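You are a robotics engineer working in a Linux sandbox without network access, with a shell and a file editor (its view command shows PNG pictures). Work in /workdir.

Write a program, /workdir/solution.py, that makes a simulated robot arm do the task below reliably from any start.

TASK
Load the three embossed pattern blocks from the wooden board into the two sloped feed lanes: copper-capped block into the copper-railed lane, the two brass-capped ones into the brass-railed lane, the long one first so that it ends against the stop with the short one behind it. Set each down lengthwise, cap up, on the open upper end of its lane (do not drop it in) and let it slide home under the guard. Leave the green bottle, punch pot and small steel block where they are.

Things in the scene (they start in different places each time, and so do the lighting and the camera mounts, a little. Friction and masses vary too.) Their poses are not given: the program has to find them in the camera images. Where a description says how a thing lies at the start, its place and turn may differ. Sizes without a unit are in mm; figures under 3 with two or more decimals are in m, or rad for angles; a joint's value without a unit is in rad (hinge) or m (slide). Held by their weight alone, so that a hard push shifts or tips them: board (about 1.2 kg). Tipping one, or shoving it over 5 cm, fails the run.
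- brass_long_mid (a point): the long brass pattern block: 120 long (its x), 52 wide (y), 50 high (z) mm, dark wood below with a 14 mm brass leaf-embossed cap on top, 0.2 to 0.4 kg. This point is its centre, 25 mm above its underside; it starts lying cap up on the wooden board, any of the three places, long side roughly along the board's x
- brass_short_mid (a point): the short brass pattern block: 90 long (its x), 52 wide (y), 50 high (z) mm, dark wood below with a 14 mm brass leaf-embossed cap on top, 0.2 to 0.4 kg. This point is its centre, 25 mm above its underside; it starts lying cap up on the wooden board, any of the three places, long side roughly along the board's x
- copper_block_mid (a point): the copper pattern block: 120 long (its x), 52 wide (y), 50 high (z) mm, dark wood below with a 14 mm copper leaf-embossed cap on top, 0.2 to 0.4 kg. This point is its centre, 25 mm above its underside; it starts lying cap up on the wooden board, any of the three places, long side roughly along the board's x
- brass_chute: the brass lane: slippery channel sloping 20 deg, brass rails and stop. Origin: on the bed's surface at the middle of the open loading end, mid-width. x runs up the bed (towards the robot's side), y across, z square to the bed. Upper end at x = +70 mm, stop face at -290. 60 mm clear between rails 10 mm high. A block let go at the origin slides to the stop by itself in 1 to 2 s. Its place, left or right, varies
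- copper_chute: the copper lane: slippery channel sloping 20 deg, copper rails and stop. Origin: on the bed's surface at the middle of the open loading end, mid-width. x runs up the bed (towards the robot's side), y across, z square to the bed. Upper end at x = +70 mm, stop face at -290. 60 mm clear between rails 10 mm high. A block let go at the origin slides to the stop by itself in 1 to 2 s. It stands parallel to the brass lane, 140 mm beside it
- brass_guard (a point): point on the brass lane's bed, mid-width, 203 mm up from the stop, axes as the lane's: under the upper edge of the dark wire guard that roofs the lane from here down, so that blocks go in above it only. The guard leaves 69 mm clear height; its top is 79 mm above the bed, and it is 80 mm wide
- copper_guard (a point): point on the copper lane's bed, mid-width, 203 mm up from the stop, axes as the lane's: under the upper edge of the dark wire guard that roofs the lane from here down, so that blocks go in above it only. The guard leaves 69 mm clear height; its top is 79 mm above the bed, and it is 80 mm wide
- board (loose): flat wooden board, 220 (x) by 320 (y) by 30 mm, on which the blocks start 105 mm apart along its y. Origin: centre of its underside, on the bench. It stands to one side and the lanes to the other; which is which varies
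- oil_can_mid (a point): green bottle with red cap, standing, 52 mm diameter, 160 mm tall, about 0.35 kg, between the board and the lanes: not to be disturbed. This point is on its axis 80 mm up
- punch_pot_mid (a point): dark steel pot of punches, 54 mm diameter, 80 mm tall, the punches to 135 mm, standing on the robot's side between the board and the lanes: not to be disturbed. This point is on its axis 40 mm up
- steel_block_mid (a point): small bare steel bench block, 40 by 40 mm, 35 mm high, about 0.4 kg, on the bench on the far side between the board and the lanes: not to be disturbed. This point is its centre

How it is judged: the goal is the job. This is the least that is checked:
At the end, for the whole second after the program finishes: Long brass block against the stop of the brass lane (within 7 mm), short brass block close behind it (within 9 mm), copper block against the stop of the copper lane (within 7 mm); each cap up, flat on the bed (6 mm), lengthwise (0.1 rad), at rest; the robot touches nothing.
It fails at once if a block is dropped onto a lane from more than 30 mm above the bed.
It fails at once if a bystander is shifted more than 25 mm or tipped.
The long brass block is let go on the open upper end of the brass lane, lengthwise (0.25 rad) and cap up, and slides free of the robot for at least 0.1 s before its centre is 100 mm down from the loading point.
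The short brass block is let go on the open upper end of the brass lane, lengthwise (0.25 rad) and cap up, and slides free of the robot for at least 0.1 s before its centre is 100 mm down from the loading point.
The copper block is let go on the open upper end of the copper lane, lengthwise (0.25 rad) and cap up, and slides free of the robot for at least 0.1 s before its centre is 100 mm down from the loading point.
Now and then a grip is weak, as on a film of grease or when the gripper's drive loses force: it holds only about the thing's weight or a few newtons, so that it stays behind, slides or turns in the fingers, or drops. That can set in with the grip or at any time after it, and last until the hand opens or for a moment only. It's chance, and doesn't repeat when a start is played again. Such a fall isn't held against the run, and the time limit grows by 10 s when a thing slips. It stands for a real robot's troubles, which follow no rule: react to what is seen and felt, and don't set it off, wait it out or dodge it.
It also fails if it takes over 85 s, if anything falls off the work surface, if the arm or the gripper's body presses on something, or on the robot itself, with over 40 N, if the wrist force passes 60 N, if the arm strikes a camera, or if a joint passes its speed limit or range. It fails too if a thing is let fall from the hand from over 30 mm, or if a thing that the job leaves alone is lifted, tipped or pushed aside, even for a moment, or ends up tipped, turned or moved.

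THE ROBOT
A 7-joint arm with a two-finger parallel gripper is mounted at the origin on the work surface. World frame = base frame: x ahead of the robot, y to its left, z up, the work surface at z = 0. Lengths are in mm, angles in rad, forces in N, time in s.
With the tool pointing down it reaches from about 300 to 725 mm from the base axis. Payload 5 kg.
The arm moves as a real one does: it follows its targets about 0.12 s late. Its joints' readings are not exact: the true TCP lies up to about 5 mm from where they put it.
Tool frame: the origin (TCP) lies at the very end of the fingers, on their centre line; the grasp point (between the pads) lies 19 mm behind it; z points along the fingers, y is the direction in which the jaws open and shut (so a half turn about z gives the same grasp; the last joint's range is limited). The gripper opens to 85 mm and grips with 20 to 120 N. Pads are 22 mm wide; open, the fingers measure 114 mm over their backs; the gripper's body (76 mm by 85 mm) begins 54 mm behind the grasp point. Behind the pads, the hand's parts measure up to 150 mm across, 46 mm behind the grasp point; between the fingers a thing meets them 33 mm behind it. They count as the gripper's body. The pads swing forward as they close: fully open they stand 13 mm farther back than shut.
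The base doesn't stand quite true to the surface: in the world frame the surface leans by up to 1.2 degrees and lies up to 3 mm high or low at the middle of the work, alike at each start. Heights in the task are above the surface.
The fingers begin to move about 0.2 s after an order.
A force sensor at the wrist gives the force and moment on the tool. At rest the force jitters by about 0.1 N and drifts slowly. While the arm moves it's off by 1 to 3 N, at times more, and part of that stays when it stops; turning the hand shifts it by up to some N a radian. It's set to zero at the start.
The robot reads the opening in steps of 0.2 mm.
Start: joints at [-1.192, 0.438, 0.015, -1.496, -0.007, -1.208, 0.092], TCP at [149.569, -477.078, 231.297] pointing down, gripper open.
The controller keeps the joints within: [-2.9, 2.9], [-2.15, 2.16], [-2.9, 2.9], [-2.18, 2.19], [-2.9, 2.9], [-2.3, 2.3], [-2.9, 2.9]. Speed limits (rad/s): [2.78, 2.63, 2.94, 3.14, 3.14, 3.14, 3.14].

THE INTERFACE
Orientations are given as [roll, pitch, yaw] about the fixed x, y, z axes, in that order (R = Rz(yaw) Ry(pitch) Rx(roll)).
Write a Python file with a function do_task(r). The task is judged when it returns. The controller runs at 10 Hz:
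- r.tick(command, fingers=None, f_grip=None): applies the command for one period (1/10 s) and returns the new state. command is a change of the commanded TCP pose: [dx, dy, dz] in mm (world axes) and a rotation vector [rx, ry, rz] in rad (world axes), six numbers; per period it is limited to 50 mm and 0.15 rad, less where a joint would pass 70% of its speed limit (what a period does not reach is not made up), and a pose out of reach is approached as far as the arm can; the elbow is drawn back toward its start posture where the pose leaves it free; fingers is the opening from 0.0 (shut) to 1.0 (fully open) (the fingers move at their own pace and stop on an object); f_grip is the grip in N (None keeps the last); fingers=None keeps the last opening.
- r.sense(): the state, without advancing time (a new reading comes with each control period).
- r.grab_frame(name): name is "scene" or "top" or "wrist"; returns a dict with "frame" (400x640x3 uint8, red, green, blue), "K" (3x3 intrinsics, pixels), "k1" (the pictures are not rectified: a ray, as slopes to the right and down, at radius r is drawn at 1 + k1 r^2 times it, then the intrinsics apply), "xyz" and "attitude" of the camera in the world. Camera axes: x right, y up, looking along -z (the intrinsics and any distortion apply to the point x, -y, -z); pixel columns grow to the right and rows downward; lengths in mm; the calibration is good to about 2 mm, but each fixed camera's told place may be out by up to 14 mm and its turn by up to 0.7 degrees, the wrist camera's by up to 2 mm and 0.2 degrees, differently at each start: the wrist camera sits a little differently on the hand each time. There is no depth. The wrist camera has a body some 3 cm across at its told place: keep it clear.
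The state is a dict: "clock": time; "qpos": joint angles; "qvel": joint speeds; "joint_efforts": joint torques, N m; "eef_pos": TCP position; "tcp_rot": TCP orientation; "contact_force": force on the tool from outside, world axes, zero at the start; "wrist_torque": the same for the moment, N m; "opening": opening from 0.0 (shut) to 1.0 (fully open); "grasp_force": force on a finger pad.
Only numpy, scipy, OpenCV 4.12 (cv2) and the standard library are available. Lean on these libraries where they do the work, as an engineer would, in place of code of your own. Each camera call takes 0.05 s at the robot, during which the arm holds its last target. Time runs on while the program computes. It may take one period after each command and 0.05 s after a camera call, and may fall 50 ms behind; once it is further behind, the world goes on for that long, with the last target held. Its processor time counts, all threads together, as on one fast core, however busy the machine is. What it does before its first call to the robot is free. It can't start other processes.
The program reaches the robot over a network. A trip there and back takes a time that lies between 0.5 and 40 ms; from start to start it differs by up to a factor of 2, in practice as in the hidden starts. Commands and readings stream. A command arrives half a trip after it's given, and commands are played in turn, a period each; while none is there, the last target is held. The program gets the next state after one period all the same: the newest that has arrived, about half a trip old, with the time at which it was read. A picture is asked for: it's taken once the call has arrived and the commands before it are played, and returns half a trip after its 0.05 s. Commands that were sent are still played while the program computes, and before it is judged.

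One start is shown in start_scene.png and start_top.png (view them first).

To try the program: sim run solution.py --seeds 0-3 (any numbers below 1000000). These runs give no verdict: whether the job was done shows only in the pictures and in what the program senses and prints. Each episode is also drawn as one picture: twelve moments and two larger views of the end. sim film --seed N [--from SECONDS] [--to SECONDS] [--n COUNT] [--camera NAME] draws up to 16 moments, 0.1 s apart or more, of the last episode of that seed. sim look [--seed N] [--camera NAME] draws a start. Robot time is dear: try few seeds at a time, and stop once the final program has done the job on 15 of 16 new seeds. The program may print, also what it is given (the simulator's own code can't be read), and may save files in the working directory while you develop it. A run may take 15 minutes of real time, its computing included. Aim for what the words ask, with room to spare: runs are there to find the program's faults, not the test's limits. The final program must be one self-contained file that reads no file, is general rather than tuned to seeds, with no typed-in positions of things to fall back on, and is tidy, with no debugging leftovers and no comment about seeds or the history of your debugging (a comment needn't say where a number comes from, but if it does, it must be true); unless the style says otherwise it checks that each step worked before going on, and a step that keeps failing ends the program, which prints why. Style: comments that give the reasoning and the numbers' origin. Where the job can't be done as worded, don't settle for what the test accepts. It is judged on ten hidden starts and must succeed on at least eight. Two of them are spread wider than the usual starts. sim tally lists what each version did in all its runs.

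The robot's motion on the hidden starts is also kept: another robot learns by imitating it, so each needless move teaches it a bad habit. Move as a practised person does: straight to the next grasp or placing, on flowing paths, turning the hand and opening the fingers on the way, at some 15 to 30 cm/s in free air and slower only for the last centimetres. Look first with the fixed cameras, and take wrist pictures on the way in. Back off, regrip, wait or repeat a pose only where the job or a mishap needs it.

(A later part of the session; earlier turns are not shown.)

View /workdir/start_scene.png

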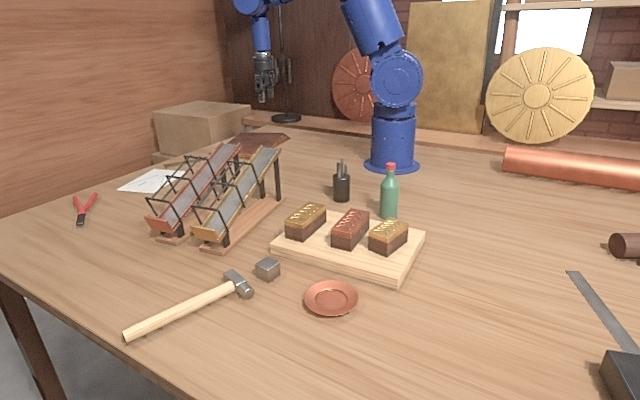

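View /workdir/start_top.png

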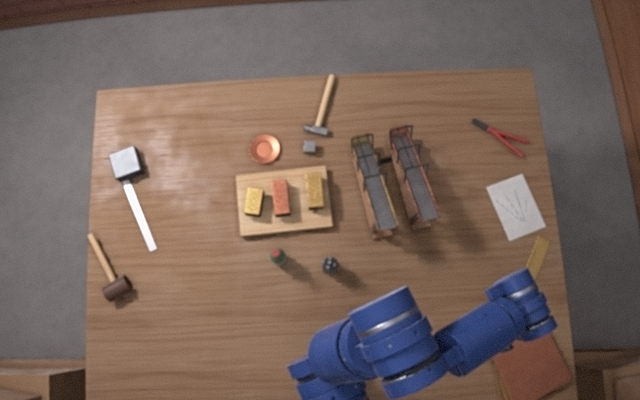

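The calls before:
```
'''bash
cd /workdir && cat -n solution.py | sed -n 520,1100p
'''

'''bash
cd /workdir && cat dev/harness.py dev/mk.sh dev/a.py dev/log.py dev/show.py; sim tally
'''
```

```text
   520	    # The bottle narrows to its neck about 125 up.
   521	    return np.array([(*bottle[:2, 3], 26, 125), (*bottle[:2, 3], 14, BOTTLE_H), (*pot[:2, 3], 27, PUNCHES_H)])
   522	
   523	
   524	# ---------------------------------------------------------------- choosing grasps
   525	
   526	# Outermost points of the open hand: fingers, linkages, body and wrist, camera.
   527	HAND = np.concatenate([grid([-12, 12], [-52, 52], [-5, -20, -40]),
   528	                       grid([-15, 15], [-75, -60, 60, 75], [-65, -85]),
   529	                       grid([-40, 0, 40], [-44, 0, 44], [-75, -110, -150, -200]),
   530	                       grid([60, 90], [-22, 8], [-125, -160])])
   531	DOWN = pose(roll=np.pi)
   532	
   533	
   534	@dataclass
   535	class Grasp:
   536	    cost: float
   537	    block: np.ndarray  # the block's pose, with x towards the end that goes into the lane first
   538	    hand: np.ndarray
   539	    opening: float
   540	    shift: float       # of the fingers along the block
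   541	    tilt: float        # of the hand about the jaws' axis; positive leans it back towards the robot
   542	    finger_room: float
   543	    hand_room: float
   544	
   545	
   546	def outline(name):
   547	    x, y = length_of(name) / 2, BLOCK_W / 2
   548	    return np.r_[grid(np.linspace(-x, x, 41), [-y, y], [BLOCK_H]), grid([-x, x], np.linspace(-y, y, 19), [BLOCK_H])]
   549	
   550	
   551	def overreach(hand):
   552	    span = norm(hand[:3, 3] - WRIST_TO_TCP * hand[:3, 2] - SHOULDER)
   553	    return max(0.0, REACH[0] - span, span - REACH[1])
   554	
   555	
   556	def room_around(hand, posts, pair):
   557	    """The hand's distance from the bystanders and the lanes; negative where it would touch them."""
   558	    points = apply(hand, HAND)
   559	    to_posts = np.maximum(norm(points[:, None, :2] - posts[:, :2], axis=2) - posts[:, 2], points[:, 2:] - posts[:, 3])
   560	    x, y, z = apply(inv(pair), points).T
   561	    roof = np.where(x > GUARD_X - 20, GUARD_H, RAIL_H)
   562	    to_lanes = np.max([LANE_TOP_X - x, x - STOP_X, np.abs(y) - LANE_PITCH / 2 - 40, z - roof], axis=0)
   563	    return min(to_posts.min(), to_lanes.min())
   564	
   565	
   566	def plan_grasp(name, block, height, neighbours, posts, pair, lane, like=None):
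   567	    """The best grasp across the block's width; `like` is an earlier choice to stay close to.
   568	
   569	    Preferred is the block's middle with the hand leaning 10 degrees back, which shares the lane's slope
   570	    between picking and placing. It gives way to room for the fingers, room for the hand and reach:
   571	    more lean brings far lanes within reach, less lean near blocks.
   572	    """
   573	    best = None
   574	    for turned in (block, block @ pose(yaw=np.pi)):
   575	        turn = abs((heading(turned) - heading(like.block if like else lane) + np.pi) % (2 * np.pi) - np.pi)
   576	        if turn > 1.95:  # farther would take the last joint to its limit
   577	            continue
   578	        near = apply(inv(turned), neighbours)
   579	        near = near[near[:, 2] > 0]
   580	        for shift in sorted(np.arange(-6, 7) * 0.05 * length_of(name), key=abs):
   581	            beside = near[np.abs(near[:, 0] - shift) < 22, 1]
   582	            gaps = [np.min(s * beside[s * beside > 0], initial=200) - BLOCK_W / 2 - FINGER_T for s in (1, -1)]
   583	            # Each finger goes down the middle of its gap, but not so unevenly that closing shoves the block far.
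   584	            left, right = (np.clip(gap / 2, 2.5, (WIDE - BLOCK_W) / 2) for gap in gaps)
   585	            left, right = min(left, right + 6), min(right, left + 6)
   586	            cost = abs(shift) / 15 + 2 * turn + 3 * max(0, 6 - min(gaps) / 2)
   587	            if like:
   588	                cost += abs(shift - like.shift) / 10
   589	            if best and cost > best.cost:
   590	                continue
   591	            for tilt in [like.tilt] if like else np.radians([10, 15, 5, 20, 0, 25, -10]):
   592	                grip = twist((shift, 0, height, 0, -tilt, 0)) @ DOWN
   593	                hand = turned @ pose((0, (left - right) / 2, 0)) @ grip
   594	                stretch = max(map(overreach, (hand, lifted(hand, 150), lane @ grip, lifted(lane @ grip, 70))))
   595	                room = room_around(hand, posts, pair)
   596	                total = cost + abs(np.degrees(tilt) - 10) / 10 + stretch / 5 + max(0, 20 - room) / 2
   597	                if best is None or total < best.cost:
   598	                    best = Grasp(total, turned, hand, BLOCK_W + left + right, shift, tilt, min(gaps), room)
   599	    return best
   600	
   601	
   602	# ---------------------------------------------------------------- moving
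   603	
   604	def arch(a, b, rise, fall):
   605	    """Points from a over to b at cruising height, straight for at least the first `rise` and the last `fall`."""
   606	    a_top, b_top = (np.array([*p[:2], max(CRUISE_Z, a[2], b[2])]) for p in (a, b))
   607	    span = norm(b_top - a_top)
   608	    # With corners no wider than this, a carried block is over the bottle's height before it is 30 aside.
   609	    ahead = (b_top - a_top) / max(span, 1e-6) * min(span / 2, 120)
   610	    a_foot, b_foot = (np.array([*p[:2], np.clip(p[2] + straight, top[2] - 130, top[2])])
   611	                      for p, top, straight in ((a, a_top, rise), (b, b_top, fall)))
   612	    t = np.linspace(0, 1, 25)[:, None]
   613	
   614	    def bend(p, q, r):
   615	        return (1 - t) ** 2 * p + 2 * t * (1 - t) * q + t ** 2 * r
   616	
   617	    return np.vstack([a, bend(a_foot, a_top, a_top + ahead), bend(b_top - ahead, b_top, b_foot), b])
   618	
   619	
   620	class Arm:
   621	    """Plays a plan of TCP poses, one per period, which can be bent while it is being played."""
   622	
   623	    def __init__(self, r):
   624	        self.r = r
   625	        self.state = r.sense()
   626	        self.target = self.measured()
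   627	        self.plan = []
   628	        self.gap, self.grip = FULL_OPEN, SOFT_N  # the orders to the fingers
   629	        self.watch = None                        # called after each period; raises to break off
   630	
   631	    def measured(self):
   632	        return pose(self.state["eef_pos"], *self.state["tcp_rot"])
   633	
   634	    def opening(self):
   635	        return self.state["opening"] * FULL_OPEN
   636	
   637	    def force_up(self):
   638	        return self.state["contact_force"][2]
   639	
   640	    def step(self, to=None):
   641	        """One period: to the given pose, else on along the plan, else holding still."""
   642	        if to is None:
   643	            to = self.plan.pop(0) if self.plan else self.target
   644	        command = np.r_[to[:3, 3] - self.target[:3, 3], turn_between(self.target, to)]
   645	        self.target = to
   646	        self.state = self.r.tick(command, self.gap / FULL_OPEN, self.grip)
   647	        if self.watch:
   648	            self.watch()
   649	
   650	    def run_for(self, seconds):
   651	        for _ in range(round(seconds / DT)):
   652	            self.step()
   653	
   654	    def follow(self, until=0.0):
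   655	        """Plays the plan to its end, or until the end is only `until` mm away."""
   656	        while self.plan and (not until or norm(self.plan[-1][:3, 3] - self.target[:3, 3]) > until):
   657	            self.step()
   658	
   659	    def route(self, points, goal, rise=0.0, fall=0.0, speed=SPEED, end_speed=15.0):
   660	        """Plans the way along `points`; the hand turns between the first `rise` and the last `fall` mm."""
   661	        s = np.r_[0, np.cumsum(norm(np.diff(points, axis=0), axis=1))]
   662	        u = np.linspace(0, max(s[-1], 1.0), 200)
   663	        turn = turn_between(self.target, goal)
   664	        stretch = max(u[-1] - rise - fall, 0.3 * u[-1])
   665	        turned = smooth((u - min(rise, u[-1] - stretch)) / stretch)
   666	        v = np.minimum(speed, TURN_RATE / (norm(turn) * np.gradient(turned, u) + 1e-9))
   667	        v[0], v[-1] = min(v[0], 15.0), min(v[-1], end_speed)
   668	        for i in range(1, len(u)):  # it brakes at under half the rate, since it tracks worse while it does
   669	            v[i] = min(v[i], np.sqrt(v[i - 1] ** 2 + 2 * ACCEL * u[1]))
   670	            v[-i - 1] = min(v[-i - 1], np.sqrt(v[-i] ** 2 + 0.9 * ACCEL * u[1]))
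   671	        t = np.r_[0, np.cumsum(2 * u[1] / (v[1:] + v[:-1]))]
   672	        self.plan = []
   673	        for at in np.interp(np.linspace(0, t[-1], int(t[-1] / DT) + 2)[1:], t, u):
   674	            T = twist((0, 0, 0, *np.interp(at, u, turned) * turn)) @ self.target
   675	            T[:3, 3] = [np.interp(at, s, column) for column in points.T]
   676	            self.plan.append(T)
   677	
   678	    def route_over(self, goal, rise, fall, end_speed=15.0):
   679	        points = arch(self.target[:3, 3], goal[:3, 3], rise, fall)
   680	        self.route(points, goal, rise, fall, end_speed=end_speed)
   681	
   682	    def route_straight(self, goal, **options):
   683	        self.route(np.array([self.target[:3, 3], goal[:3, 3]]), goal, **options)
   684	
   685	    def route_down(self, goal, fall, **options):
   686	        """To `goal`, coming straight down for the last `fall` mm."""
   687	        over = (*goal[:2, 3], min(goal[2, 3] + fall, self.target[2, 3]))
   688	        self.route(np.array([self.target[:3, 3], over, goal[:3, 3]]), goal, fall=fall, **options)
   689	
   690	    def retarget(self, goal):
   691	        """Bends the rest of the plan to end at `goal`; the bend is over before the last centimetres."""
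   692	        while len(self.plan) < 2:
   693	            self.plan.append(self.plan[-1] if self.plan else self.target)
   694	        shift, turn = goal[:3, 3] - self.plan[-1][:3, 3], turn_between(self.plan[-1], goal)
   695	        # A large correction gets more periods, at no more than 12 mm and 0.05 rad in each.
   696	        periods = max(2, min(6, len(self.plan) - 3), int(norm(shift) / 12), int(norm(turn) / 0.05))
   697	        self.plan += self.plan[-1:] * (periods - len(self.plan))
   698	        for i, T in enumerate(self.plan):
   699	            share = smooth((i + 1) / periods)
   700	            self.plan[i] = twist((0, 0, 0, *share * turn)) @ T
   701	            self.plan[i][:3, 3] = T[:3, 3] + share * shift
   702	
   703	    def line_up(self, tolerance):
   704	        """Holds only for as long as the arm is more than `tolerance` beside its target."""
   705	        goal = self.target
   706	        for waited in range(12):
   707	            if apart(self.measured(), goal) < tolerance:
   708	                return
   709	            if waited == 7:  # lag and friction are over by now: the controller fell short, so make it up
   710	                self.target = pose((*(self.measured() - goal)[:2, 3], 0)) @ goal
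   711	            self.step(goal)
   712	
   713	    def open_fingers(self):
   714	        """Opens to clear a block; returns as soon as the fingers are off it."""
   715	        self.watch, self.gap, self.grip = None, WIDE, SOFT_N
   716	        for _ in range(20):
   717	            if self.opening() > BLOCK_W + 4:
   718	                return
   719	            self.step()
   720	        raise Failed("the fingers do not open")
   721	
   722	    def brake(self):
   723	        """Drops the plan and stops within the length of its next step."""
   724	        ahead, self.plan, self.watch = self.plan[:1], [], None
   725	        if ahead:
   726	            stride = ahead[0][:3, 3] - self.target[:3, 3]
   727	            for share in (0.6, 0.3):
   728	                self.step(pose(share * stride) @ self.target)
   729	
   730	    def look(self):
   731	        """A wrist picture. The next command goes out first, so the arm moves on while it is worked on."""
   732	        shot = self.r.grab_frame("wrist")
   733	        self.step()
   734	        return View(shot)
   735	
   736	
   737	# ---------------------------------------------------------------- the job
   738	
   739	class Job:
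   740	    def __init__(self, r):
   741	        self.arm = Arm(r)
   742	        top = View(r.grab_frame("top"))
   743	        # The camera's pose on the hand, taken at rest. With it each picture tells where the hand was.
   744	        self.mount = inv(self.arm.measured()) @ View(r.grab_frame("wrist")).T
   745	        self.wood = wood_hues(top)
   746	        self.pair = find_lanes(top, self.wood)
   747	        self.copper_side = find_copper_side(top, self.pair)
   748	        self.blocks = find_blocks(top, self.wood)  # those still to be loaded, where they lie or last lay
   749	        self.posts = find_posts(top, self.wood, self.pair)
   750	        self.board = pose(np.mean([T[:3, 3] for T in self.blocks.values()], axis=0))  # roughly its middle
   751	        self.loaded = []
   752	        self.survey_corrected = self.lanes_measured = False
   753	        self.held = None      # the carried block's pose in the hand
   754	        self.slipped = False  # whether it has moved there
   755	
   756	    # What is known of the scene.
   757	
   758	    def lane(self, name):
   759	        side = self.copper_side * (1 if BLOCKS[name][0] == "copper" else -1)
   760	        return self.pair @ pose((0, side * LANE_PITCH / 2, 0))
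   761	
   762	    def tail(self, name):
   763	        """Where in its lane the block's upper end lies once it is home."""
   764	        return STOP_X - length_of(name) - (length_of("long brass") if name == "short brass" else 0)
   765	
   766	    def on_bench(self, xy, height, yaw=0.0):
   767	        """A pose `height` above the bench and square to it. The lanes show how the bench leans."""
   768	        bench = self.pair @ pose(pitch=-SLOPE) @ pose((0, 0, height - LANE_H))
   769	        x, y, _ = apply(inv(bench), (*xy, bench[2, 3]))
   770	        return bench @ pose((x, y, 0), yaw=yaw - heading(bench))
   771	
   772	    def neighbours(self, name):
   773	        return np.vstack([np.zeros((0, 3))] + [apply(T, outline(n)) for n, T in self.blocks.items() if n != name])
   774	
   775	    def grasp_height(self, block):
   776	        return SHALLOW if block[2, 3] < self.on_bench(block[:2, 3], BOARD_H / 2)[2, 3] else DEEP
   777	
   778	    def grasp_for(self, name, like=None, block=None):
   779	        block = self.blocks[name] if block is None else block
   780	        return plan_grasp(name, block, self.grasp_height(block), self.neighbours(name),
   781	                          self.posts, self.pair, self.lane(name), like)
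   782	
   783	    def next_block(self):
   784	        """Of the blocks whose turn it may be, the one that is easiest to grasp."""
   785	        ready = [n for n in self.blocks if n != "short brass" or "long brass" not in self.blocks]
   786	        return min(ready, key=lambda n: self.grasp_for(n).cost, default=None)
   787	
   788	    # Measuring with the wrist camera.
< truncated lines 270-305 >
...ef measure_lanes(self, view):
   825	        self.hide_loaded(view)
   826	        if self.lanes_measured:
   827	            fits = [fit_lanes(view, self.pair, 5)]
   828	        else:  # the corrected survey is still some 10 mm off, so a poor fit is tried again from beside it
   829	            starts = ((0, 0, 0), (0, 10, 0), (0, -10, 0))
   830	            fits = (fit_lanes(view, self.pair @ pose(start), 14) for start in starts)
   831	        pair = next((fit for fit in fits if fit is not None), None)
   832	        if pair is None:
   833	            return False
   834	        self.pair = pair
   835	        if not self.lanes_measured:  # gripping square to the bench keeps the block from being wrenched
   836	            self.lanes_measured = True
   837	            for name, T in self.blocks.items():
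   838	                self.blocks[name] = self.on_bench(T[:2, 3], BOARD_H, heading(T))
   839	                self.blocks[name][:3, 3] = T[:3, 3]
   840	        return True
   841	
   842	    def measure_held(self, name):
   843	        """Updates the block's pose in the hand; returns the picture, with hand and block masked."""
   844	        view = self.arm.look()
   845	        hand = view.T @ inv(self.mount)
   846	        held = fit_held(view, hand, self.held, name)
   847	        if held is not None:
   848	            moved = inv(self.held) @ held
   849	            # A block that has not moved measures within about 3 mm and 1 degree.
   850	            self.slipped |= norm(moved[:3, 3]) > 7 or rotation(moved).magnitude() > np.radians(6)
   851	            self.held = held
   852	        view.hide_hand(hand, BLOCK_W)
   853	        view.hide(apply(hand @ self.held, corners(name)), 5)
   854	        return view
   855	
   856	    # The steps.
   857	
   858	    def pick(self, name, grasp):
   859	        """Ends the move that is under way with the block gripped."""
   860	        arm = self.arm
   861	        arm.follow(200)  # from here the whole board is in view
   862	        arm.gap = grasp.opening
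   863	        view = self.look()
   864	        seen = self.measure_target(view, name)
   865	        arm.retarget(self.grasp_for(name, grasp).hand)
   866	        arm.step()
   867	        for other in self.blocks:
   868	            if other != name:
   869	                self.measure_block(view, other, 10)
   870	
   871	        arm.follow(95)  # the last place from which the fingers leave the whole cap in view
   872	        if not (self.measure_target(self.look(), name) or seen):
   873	            raise Mishap(name, "not where it was last seen")
   874	        grasp = self.grasp_for(name, grasp)
   875	        arm.gap = grasp.opening
   876	        if apart(grasp.hand, arm.plan[-1]) < 9:
   877	            arm.retarget(grasp.hand)
   878	        else:  # too much to take up before the fingers are down between the blocks
   879	            arm.brake()
   880	            arm.route_down(grasp.hand, 45)
   881	        arm.follow()
   882	        arm.line_up(3.0)
   883	
   884	        arm.gap = 0.0
   885	        for _ in range(15):
   886	            before = arm.opening()
   887	            arm.step()
   888	            stopped = arm.state["grasp_force"] > SOFT_N / 2 or before - arm.opening() < 0.5
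   889	            if stopped and arm.opening() < BLOCK_W + 2:
   890	                break
   891	        if abs(arm.opening() - BLOCK_W) > 4:
   892	            raise Mishap(name, "the fingers did not close on its sides")
   893	        arm.grip = FIRM_N
   894	        in_block = inv(grasp.block) @ grasp.hand
   895	        in_block[1, 3] = 0  # the jaws have centred it
   896	        self.blocks[name], self.held, self.slipped = grasp.block, inv(in_block), False
   897	
   898	    def watch_grip(self, name, strict=False):
   899	        """From now on breaks off when the block is lost and, if `strict`, when the pads go slack."""
   900	        def check():
   901	            if self.arm.opening() < BLOCK_W - 6:
   902	                raise Mishap(name, "slipped out of the fingers")
   903	            if strict and self.arm.state["grasp_force"] < 0.6 * SOFT_N:
   904	                raise WeakGrip
   905	
   906	        self.arm.watch = check
   907	
   908	    def above(self, spot, height=None):
   909	        """The hand's pose that holds the block `height` over `spot`, by default where free motion ends."""
   910	        if height is None:
   911	            height = HOVER + 12 * self.slipped  # after a slip its pitch is only known to some 5 degrees
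   912	        return lifted(spot @ inv(self.held), height)
   913	
   914	    def lift(self, name):
   915	        """Starts the move to the lane. A grip that proves weak on the way up is renewed on the board."""
   916	        arm = self.arm
   917	        self.watch_grip(name, strict=True)
   918	        arm.route_over(self.above(self.lane(name)), 50, 32, end_speed=22)
   919	        try:
   920	            while arm.plan and arm.target[2, 3] < CRUISE_Z - 60:
   921	                arm.step()
   922	            self.measure_held(name)
   923	            if self.slipped:
   924	                raise WeakGrip
   925	        except WeakGrip:
   926	            self.put_back(name)
   927	            raise Mishap(name, "the grip was weak") from None
   928	        self.watch_grip(name)
   929	        arm.retarget(self.above(self.lane(name)))
   930	
   931	    def put_back(self, name):
   932	        arm = self.arm
   933	        arm.brake()
   934	        self.watch_grip(name)
   935	        self.slipped = True
   936	        self.measure_held(name)
   937	        hover = self.above(self.blocks[name])
   938	        if arm.target[2, 3] > hover[2, 3]:
   939	            arm.route_down(hover, 50)
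   940	        self.touch_down(self.blocks[name])
   941	        arm.open_fingers()
   942	
   943	    def aim(self, name):
   944	        """Measures block and lanes in one picture and bends the move to suit; True if the lanes were seen."""
   945	        seen = self.measure_lanes(self.measure_held(name))
   946	        self.arm.retarget(self.above(self.lane(name)))
   947	        return seen
   948	
   949	    def carry(self, name):
   950	        """Goes on to just short of the lane, aiming on the way in."""
   951	        arm = self.arm
   952	        if not self.lanes_measured:
   953	            arm.follow(150)
   954	            self.aim(name)
   955	        # In dim light a picture taken on the move puts the lanes some 3 mm out, so the one that counts
   956	        # is taken when the hand is slow and goes straight down.
   957	        arm.follow(17)
   958	        for _ in range(3):
   959	            if self.aim(name):
   960	                return
   961	            arm.follow()
   962	        if not self.lanes_measured:
   963	            raise Failed("the wrist camera cannot make out the lanes")
   964	
   965	    def touch_down(self, spot):
   966	        """Ends the move and lowers the block until it touches; returns its height over `spot` then."""
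   967	        arm = self.arm
   968	        arm.follow()
   969	        arm.line_up(2.0)  # half the play between the rails
   970	        free = []
   971	        for _ in range(60):
   972	            free.append(arm.force_up())
   973	            height = (arm.measured() @ self.held)[2, 3] - spot[2, 3]
   974	            # Contact builds up some 18 N per mm and is felt about 0.2 s late, hence 7 mm/s where it is due.
   975	            speed = np.clip(6 + 2 * height, 7, 17)
   976	            arm.step(lifted(arm.target, -speed * DT))
   977	            # The reading wanders by 1 N. High up only a firm touch counts: a block that sags in a weak
   978	            # grip is just pushed back into the fingers. 9 mm too low, the fingers would meet the rails.
   979	            if arm.force_up() - np.median(free) > (3 if height < 6 else 7) or height < -8:
   980	                break
   981	        arm.step(lifted(arm.target, 0.3 * speed))  # take back what was commanded beyond the touch
   982	        return height
   983	
   984	    def set_down(self, name):
   985	        # A touch at the rails' height means a rail, or a block that hangs lower than it was seen to.
   986	        # A fresh picture corrects either; whether it then slides off is checked on the way out.
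   987	        if self.touch_down(self.lane(name)) > RAIL_H / 2:
   988	            self.arm.route_straight(lifted(self.arm.target, HOVER))
   989	            self.arm.follow()
   990	            self.aim(name)
   991	            self.touch_down(self.lane(name))
   992	        self.blocks[name] = self.arm.target @ self.held
   993	        self.arm.open_fingers()
   994	
   995	    def confirm_slide(self, name):
   996	        """On the way out, checks that the block just let go has left the loading end."""
   997	        self.arm.run_for(0.9)  # even one that needs 2 s to get home has slid 50 mm by now
   998	        run, covered = bare_run(self.look(), self.lane(name))
   999	        if covered and run < 25 - length_of(name) / 2:
  1000	            raise Mishap(name, "did not slide down the lane")
  1001	        self.mark_loaded(name)
  1002	
  1003	    def mark_loaded(self, name):
  1004	        del self.blocks[name]
  1005	        self.loaded.append(name)
  1006	
  1007	    def lookout(self, xy, z):
  1008	        """A hand pose over `xy` whose camera sees the lanes down to the blocks at the stops."""
  1009	        xy = np.multiply(xy, np.clip(norm(xy), 380, 620) / norm(xy))  # within easy reach
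  1010	        return pose((*xy, z), np.pi, np.radians(-10), heading(self.pair))
  1011	
  1012	    def confirm_home(self, name):
  1013	        """Waits until two pictures running show the last block at the same place, as far down as it goes."""
  1014	        self.arm.follow()
  1015	        before = -np.inf
  1016	        for _ in range(10):
  1017	            run, covered = bare_run(self.look(), self.lane(name))
  1018	            if (not covered or run > self.tail(name) - 15) and abs(run - before) <= 6:
  1019	                return
  1020	            before = run
  1021	        raise Failed(f"the {name} block has not reached the end of its lane")
  1022	
  1023	    # Mishaps.
  1024	
  1025	    def search(self, view, name):
  1026	        """Looks all over the picture for the block lying cap up; True if it is found."""
  1027	        for other in self.blocks:  # it may have knocked them
  1028	            if other != name:
  1029	                self.measure_block(view, other, 25)
  1030	        self.hide_loaded(view)
  1031	        below = view.T[:2, 3]
  1032	        reach, yaws = 0.7 * view.T[2, 3], np.arange(-1.5, 1.6, 0.13)
  1033	        places = [(self.on_bench(below, height), reach) for height in (0, BOARD_H)]
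  1034	        places += [(self.pair @ pose((0, y, RAIL_H / 2)), 70) for y in (-LANE_PITCH / 2, LANE_PITCH / 2)]
  1035	        found = []
  1036	        for around, radius in places:
  1037	            score, block = scan_for_cap(view, name, around, radius, yaws, 4.0, self.wood)
  1038	            # It may rest with one end on something, so its height and pitch are left loose.
  1039	            block, matched, visible = fit_edges(view, block, cap_edges(name), (8, 8, 8, 0.01, 0.05, 0.1), (8, 4, 2))
  1040	            # Both ends have to show, or the long and the short brass cap could be taken for each other.
  1041	            whole = (matched[2:] > 7).all() and matched.sum() > 0.55 * visible.sum()
  1042	            if score > 0.7 and whole and all(apart(block, T) > 35 for n, T in self.blocks.items() if n != name):
  1043	                found.append((score + matched.sum() / visible.sum(), block))
  1044	        if found:
  1045	            self.blocks[name] = best_of(found)[1]
  1046	        return bool(found)
  1047	
  1048	    def recover(self, name):
  1049	        """Finds out where the block has got to: from close by if it stayed behind, else from high up."""
  1050	        arm = self.arm
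  1051	        arm.brake()
  1052	        arm.gap, arm.grip = WIDE, SOFT_N
  1053	        here, was = arm.target, self.blocks[name]
  1054	        if apart(here, was) < 60:
  1055	            arm.route_straight(lifted(here, max(0, was[2, 3] + 120 - here[2, 3])))
  1056	            arm.follow()
  1057	            arm.open_fingers()
  1058	            if self.measure_block(self.look(), name, 25):
  1059	                return
  1060	        # A dropped block lands a little behind the hand, and may bounce towards the robot or away.
  1061	        spot = 0.8 * here[:2, 3] + 0.2 * was[:2, 3]
  1062	        for offset in ((0, 0), (-120, 0), (120, 0), (0, 0.5 * (was - here)[1, 3])):
  1063	            arm.route_over(self.lookout(spot + offset, CRUISE_Z + 60), 35, 0)
  1064	            arm.follow()
  1065	            arm.run_for(0.2)  # for a sharp picture
  1066	            view = self.look()
  1067	            self.measure_lanes(view)
  1068	            run, covered = bare_run(view, self.lane(name))
  1069	            if covered and -15 < run - self.tail(name) < 45:  # it fell into its lane and slid home
  1070	                self.mark_loaded(name)
  1071	                return
  1072	            if self.search(view, name):
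  1073	                return
  1074	        raise Failed(f"the {name} block is nowhere to be seen lying cap up")
  1075	
  1076	    def push_clear(self, name):
  1077	        """Pushes a block that lies against another lengthwise, until there is room for the fingers."""
  1078	        arm, block = self.arm, self.grasp_for(name).block
  1079	        options = []
  1080	        for way, distance in product((1, -1), (30, 45, 60, 75)):
  1081	            moved = block @ pose((way * distance, 0, 0))
  1082	            # The shut fingers, 22 thick, go down 10 behind the block's end.
  1083	            start = block @ pose((-way * (length_of(name) / 2 + 21), 0, self.grasp_height(block) + 8)) @ DOWN
  1084	            end = start @ pose((way * (distance + 10), 0, 0))
  1085	            free = norm(self.neighbours(name)[:, :2] - start[:2, 3], axis=1).min(initial=np.inf) > 22
  1086	            if free and min(room_around(T, self.posts, self.pair) for T in (start, end)) > 5:
  1087	                options.append((-self.grasp_for(name, block=moved).cost - apart(moved, self.board) / 20, start, end, moved))
  1088	        if not options:
  1089	            raise Failed(f"there is no room to grasp the {name} block or to push it clear")
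  1090	        _, start, end, self.blocks[name] = best_of(options)
  1091	        arm.gap = 0.0
  1092	        arm.route_over(start, 35, 70)
  1093	        arm.follow()
  1094	        arm.route_straight(end, speed=60)
  1095	        arm.follow()
  1096	        # Back off the block's end on the way up.
  1097	        arm.route_straight(pose(0.1 * (start - end)[:3, 3]) @ lifted(end, 100))
  1098	        arm.follow()
  1099	        raise Mishap(name, "had to be pushed clear of its neighbour")
  1100
```

```text

INJECT=None
import os as _os,pickle as _pk,traceback as _tb
_REC={'ticks':[],'shots':[],'dbg':[]};_T=[0]
def _pp(T): return f"{T[:3,3].round(1)} {np.degrees(rotation(T).as_euler('xyz')).round(1)}"
def _dbg(kind,view,name,T,bad): _REC['dbg'].append((kind,len(_REC['shots'])-1,name,T.copy(),bad,0,0,view.free.copy()))
def _wrap(owner,n,after):
    f=owner[n] if isinstance(owner,dict) else getattr(owner,n)
    def g(*a,**k):
        o=f(*a,**k);after(o,*a);return o
    owner.__setitem__(n,g) if isinstance(owner,dict) else setattr(owner,n,g)
def _l(o,v,p,s): _dbg('lanes',v,'',p if o is None else o,o is None);print('  lanes %.1f'%_T[0],'BAD' if o is None else _pp(o))
def _h(o,v,hand,h,n): _dbg('held',v,n,h if o is None else o,o is None);print('  held %.1f'%_T[0],'BAD' if o is None else _pp(inv(h)@o))
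def _b(o,j,v,n,r): _dbg('block',v,n,j.blocks[n],not o);print('  block %.1f'%_T[0],n,_pp(j.blocks[n]),'' if o else 'BAD')
def _s(o,j,v,n): _dbg('block',v,n,j.blocks[n],not o);print('search %.1f'%_T[0],n,_pp(j.blocks[n]),o)
_wrap(globals(),'fit_lanes',_l);_wrap(globals(),'fit_held',_h);_wrap(Job,'measure_block',_b);_wrap(Job,'search',_s)
_wrap(globals(),'bare_run',lambda o,*a:print('  run %.1f'%_T[0],float(o[0]),o[1]))
_wrap(globals(),'search_held',lambda o,*a:print('searchheld %.1f'%_T[0]))
_wrap(Job,'touch_down',lambda o,j,s:print('  touch %.1f'%_T[0],round(o,1)))
_wrap(Job,'pick',lambda o,j,n,g:print('  picked %.1f'%_T[0],n,'cost %.1f open %.0f shift %.0f tilt %.0f froom %.0f hroom %.0f'%(g.cost,g.opening,g.shift,np.degrees(g.tilt),g.finger_room,g.hand_room)))
class _R:
    def __init__(s,r): s.r=r;s.n=0;s.k=None;s.left=-1
    def sense(s): return s.r.sense()
    def tick(s,c,f=None,g=None):
        if INJECT:
            s.n=s.n+1 if f==0 else 0
            if s.k is None: s.k=np.random.default_rng().integers(*INJECT[1:]);print('inject',INJECT[0],'at',s.k)
            if s.n==s.k and s.left<0: s.left=1
            if s.left>0:
                s.left-=1
                if INJECT[0]=='drop': f=0.72
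                else: s.fake=True
        st=s.r.tick(c,f,g);_REC['ticks'].append((np.array(c),f,st));_T[0]=st['clock']
        if getattr(s,'fake',0): s.fake=False;st=dict(st,grasp_force=5.)
        return st
    def grab_frame(s,n):
        f=s.r.grab_frame(n);_REC['shots'].append((n,_T[0],f));return f
_do=do_task
def do_task(r):
    R=_R(r)
    try: _do(R)
    except Exception: print(_tb.format_exc())
    R.grab_frame('scene')
    i=0
    while True:
        try: f=open(f'/workdir/data/r{i}.pkl','xb');break
        except FileExistsError: i+=1
    print('REC',i);_pk.dump(_REC,f);f.close()
cd /workdir; cp solution.py dev/lib.py; cat solution.py dev/harness.py > dev/t.py
import pickle,sys,time
sys.path.insert(0,'/workdir/dev')
from lib import *
import lib
from draw import *
ims=[];last={}
f0=lib.fit_edges
def fe(*a):
    last['o']=f0(*a);last['e']=a[2];return last['o']
lib.fit_edges=fe
for r in map(int,sys.argv[1:]):
    R=pickle.load(open(f'/workdir/data/r{r}.pkl','rb'));done=set()
    for k,j,name,T,sc,m,n,free in R['dbg']:
        if k not in('lanes','held') or not sc or j in done or j==5: continue
        done.add(j)
        f=R['shots'][j][2];v=View(f);v.free=free;v.rgb=f['frame'].copy();v.rgb[free==0]//=2
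        if k=='lanes': fit_lanes(v,T,5)
        else:
            s=R['ticks'][0][2];mount=inv(pose(s['eef_pos'],*s['tcp_rot']))@View(R['shots'][1][2]).T;fit_held(v,v.T@inv(mount),T,name)
        U,m,n=last['o'];print(r,j,m.astype(int),n.astype(int))
        ims.append(draw(v,[(U,last['e'],(0,255,0))],2)[:620,:1000])
sheet(ims[:8],'/workdir/pics/a.png',2)
import pickle,sys,numpy as np
from scipy.spatial.transform import Rotation as Ro
np.set_printoptions(precision=1,suppress=True,linewidth=200)
R=pickle.load(open(f'/workdir/data/r{sys.argv[1]}.pkl','rb'));lo,hi=map(float,sys.argv[2:4])
p=np.array([149.569,-477.078,231.297])
for c,f,s in R['ticks']:
    p=p+c[:3]
    if lo<=s['clock']<=hi: print('%.2f'%s['clock'],s['eef_pos'].round(0),'err',s['eef_pos']-p,'v%3d'%(np.linalg.norm(c[:3])*10),'F',s['contact_force'],'M',(s['wrist_torque']*100).round(),'o %.1f g %.1f'%(s['opening']*85,s['grasp_force']),f and round(f*85))
import pickle,sys
sys.path.insert(0,'/workdir/dev')
from lib import *
from draw import *
R=pickle.load(open(f'/workdir/data/r{sys.argv[1]}.pkl','rb'))
lo,hi=(map(float,sys.argv[2:4]) if len(sys.argv)>2 else (0,999))
mount=None;ims=[]
for i,(n,t,f) in enumerate(R['shots']):
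    v=View(f);v.rgb=f['frame'].copy();items=[]
    if n=='wrist' and mount is None:
        s=R['ticks'][0][2];mount=inv(pose(s['eef_pos'],*s['tcp_rot']))@v.T
    if not lo<=t<=hi or i<2: continue
    for k,j,name,T,sc,m,nn,free in R['dbg']:
        if j!=i: continue
        if k=='lanes': items.append((T,bed_edges(v,T,160)+guard_edges(True),(0,255,0)));v.rgb[free==0]//=2
        if k=='block': items.append((T,cap_edges(name),(255,0,0)))
        if k=='held': items.append((v.T@inv(mount)@T,cap_edges(name),(0,0,255)))
    im=draw(v,items,1);cv2.putText(im,'%d %.1f'%(i,t),(5,20),0,.6,(0,255,255),2);ims.append(im)
sheet(ims[:21],'/workdir/pics/a.png',3)
version 1, dev/grab.py: 2 runs, on seeds 0-1; peak wrist force 0 N, highest fall 0 mm, largest shift of a thing to be left alone 0 mm
version 2, dev/grab.py: 38 runs, on seeds 2-39; peak wrist force 0 N, highest fall 0 mm, largest shift of a thing to be left alone 0 mm
version 3, dev/survey.py: 2 runs, on seeds 3-4; peak wrist force 2 N, highest fall 0 mm, largest shift of a thing to be left alone 0 mm
version 4, dev/t.py: 2 runs, on seeds 3-4; peak wrist force 44 N, highest fall 5 mm, largest shift of a thing to be left alone 0 mm
version 5, dev/t.py: 4 runs, on seeds 5-8; peak wrist force 56 N, highest fall 6 mm, largest shift of a thing to be left alone 0 mm
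version 6, dev/t.py: 8 runs, on seeds 9-16; peak wrist force 31 N, highest fall 6 mm, largest shift of a thing to be left alone 0 mm
version 7, dev/ti.py: 6 runs, on seeds 17-22; peak wrist force 19 N, highest fall 191 mm, largest shift of a thing to be left alone 0 mm
version 8, dev/t.py: 4 runs, on seeds 11,15,23-24; peak wrist force 58 N, highest fall 6 mm, largest shift of a thing to be left alone 0 mm
version 9, dev/t.py: 6 runs, on seeds 11,15,25-28; peak wrist force 36 N, highest fall 6 mm, largest shift of a thing to be left alone 0 mm
The program as it stands hasn't run.
```

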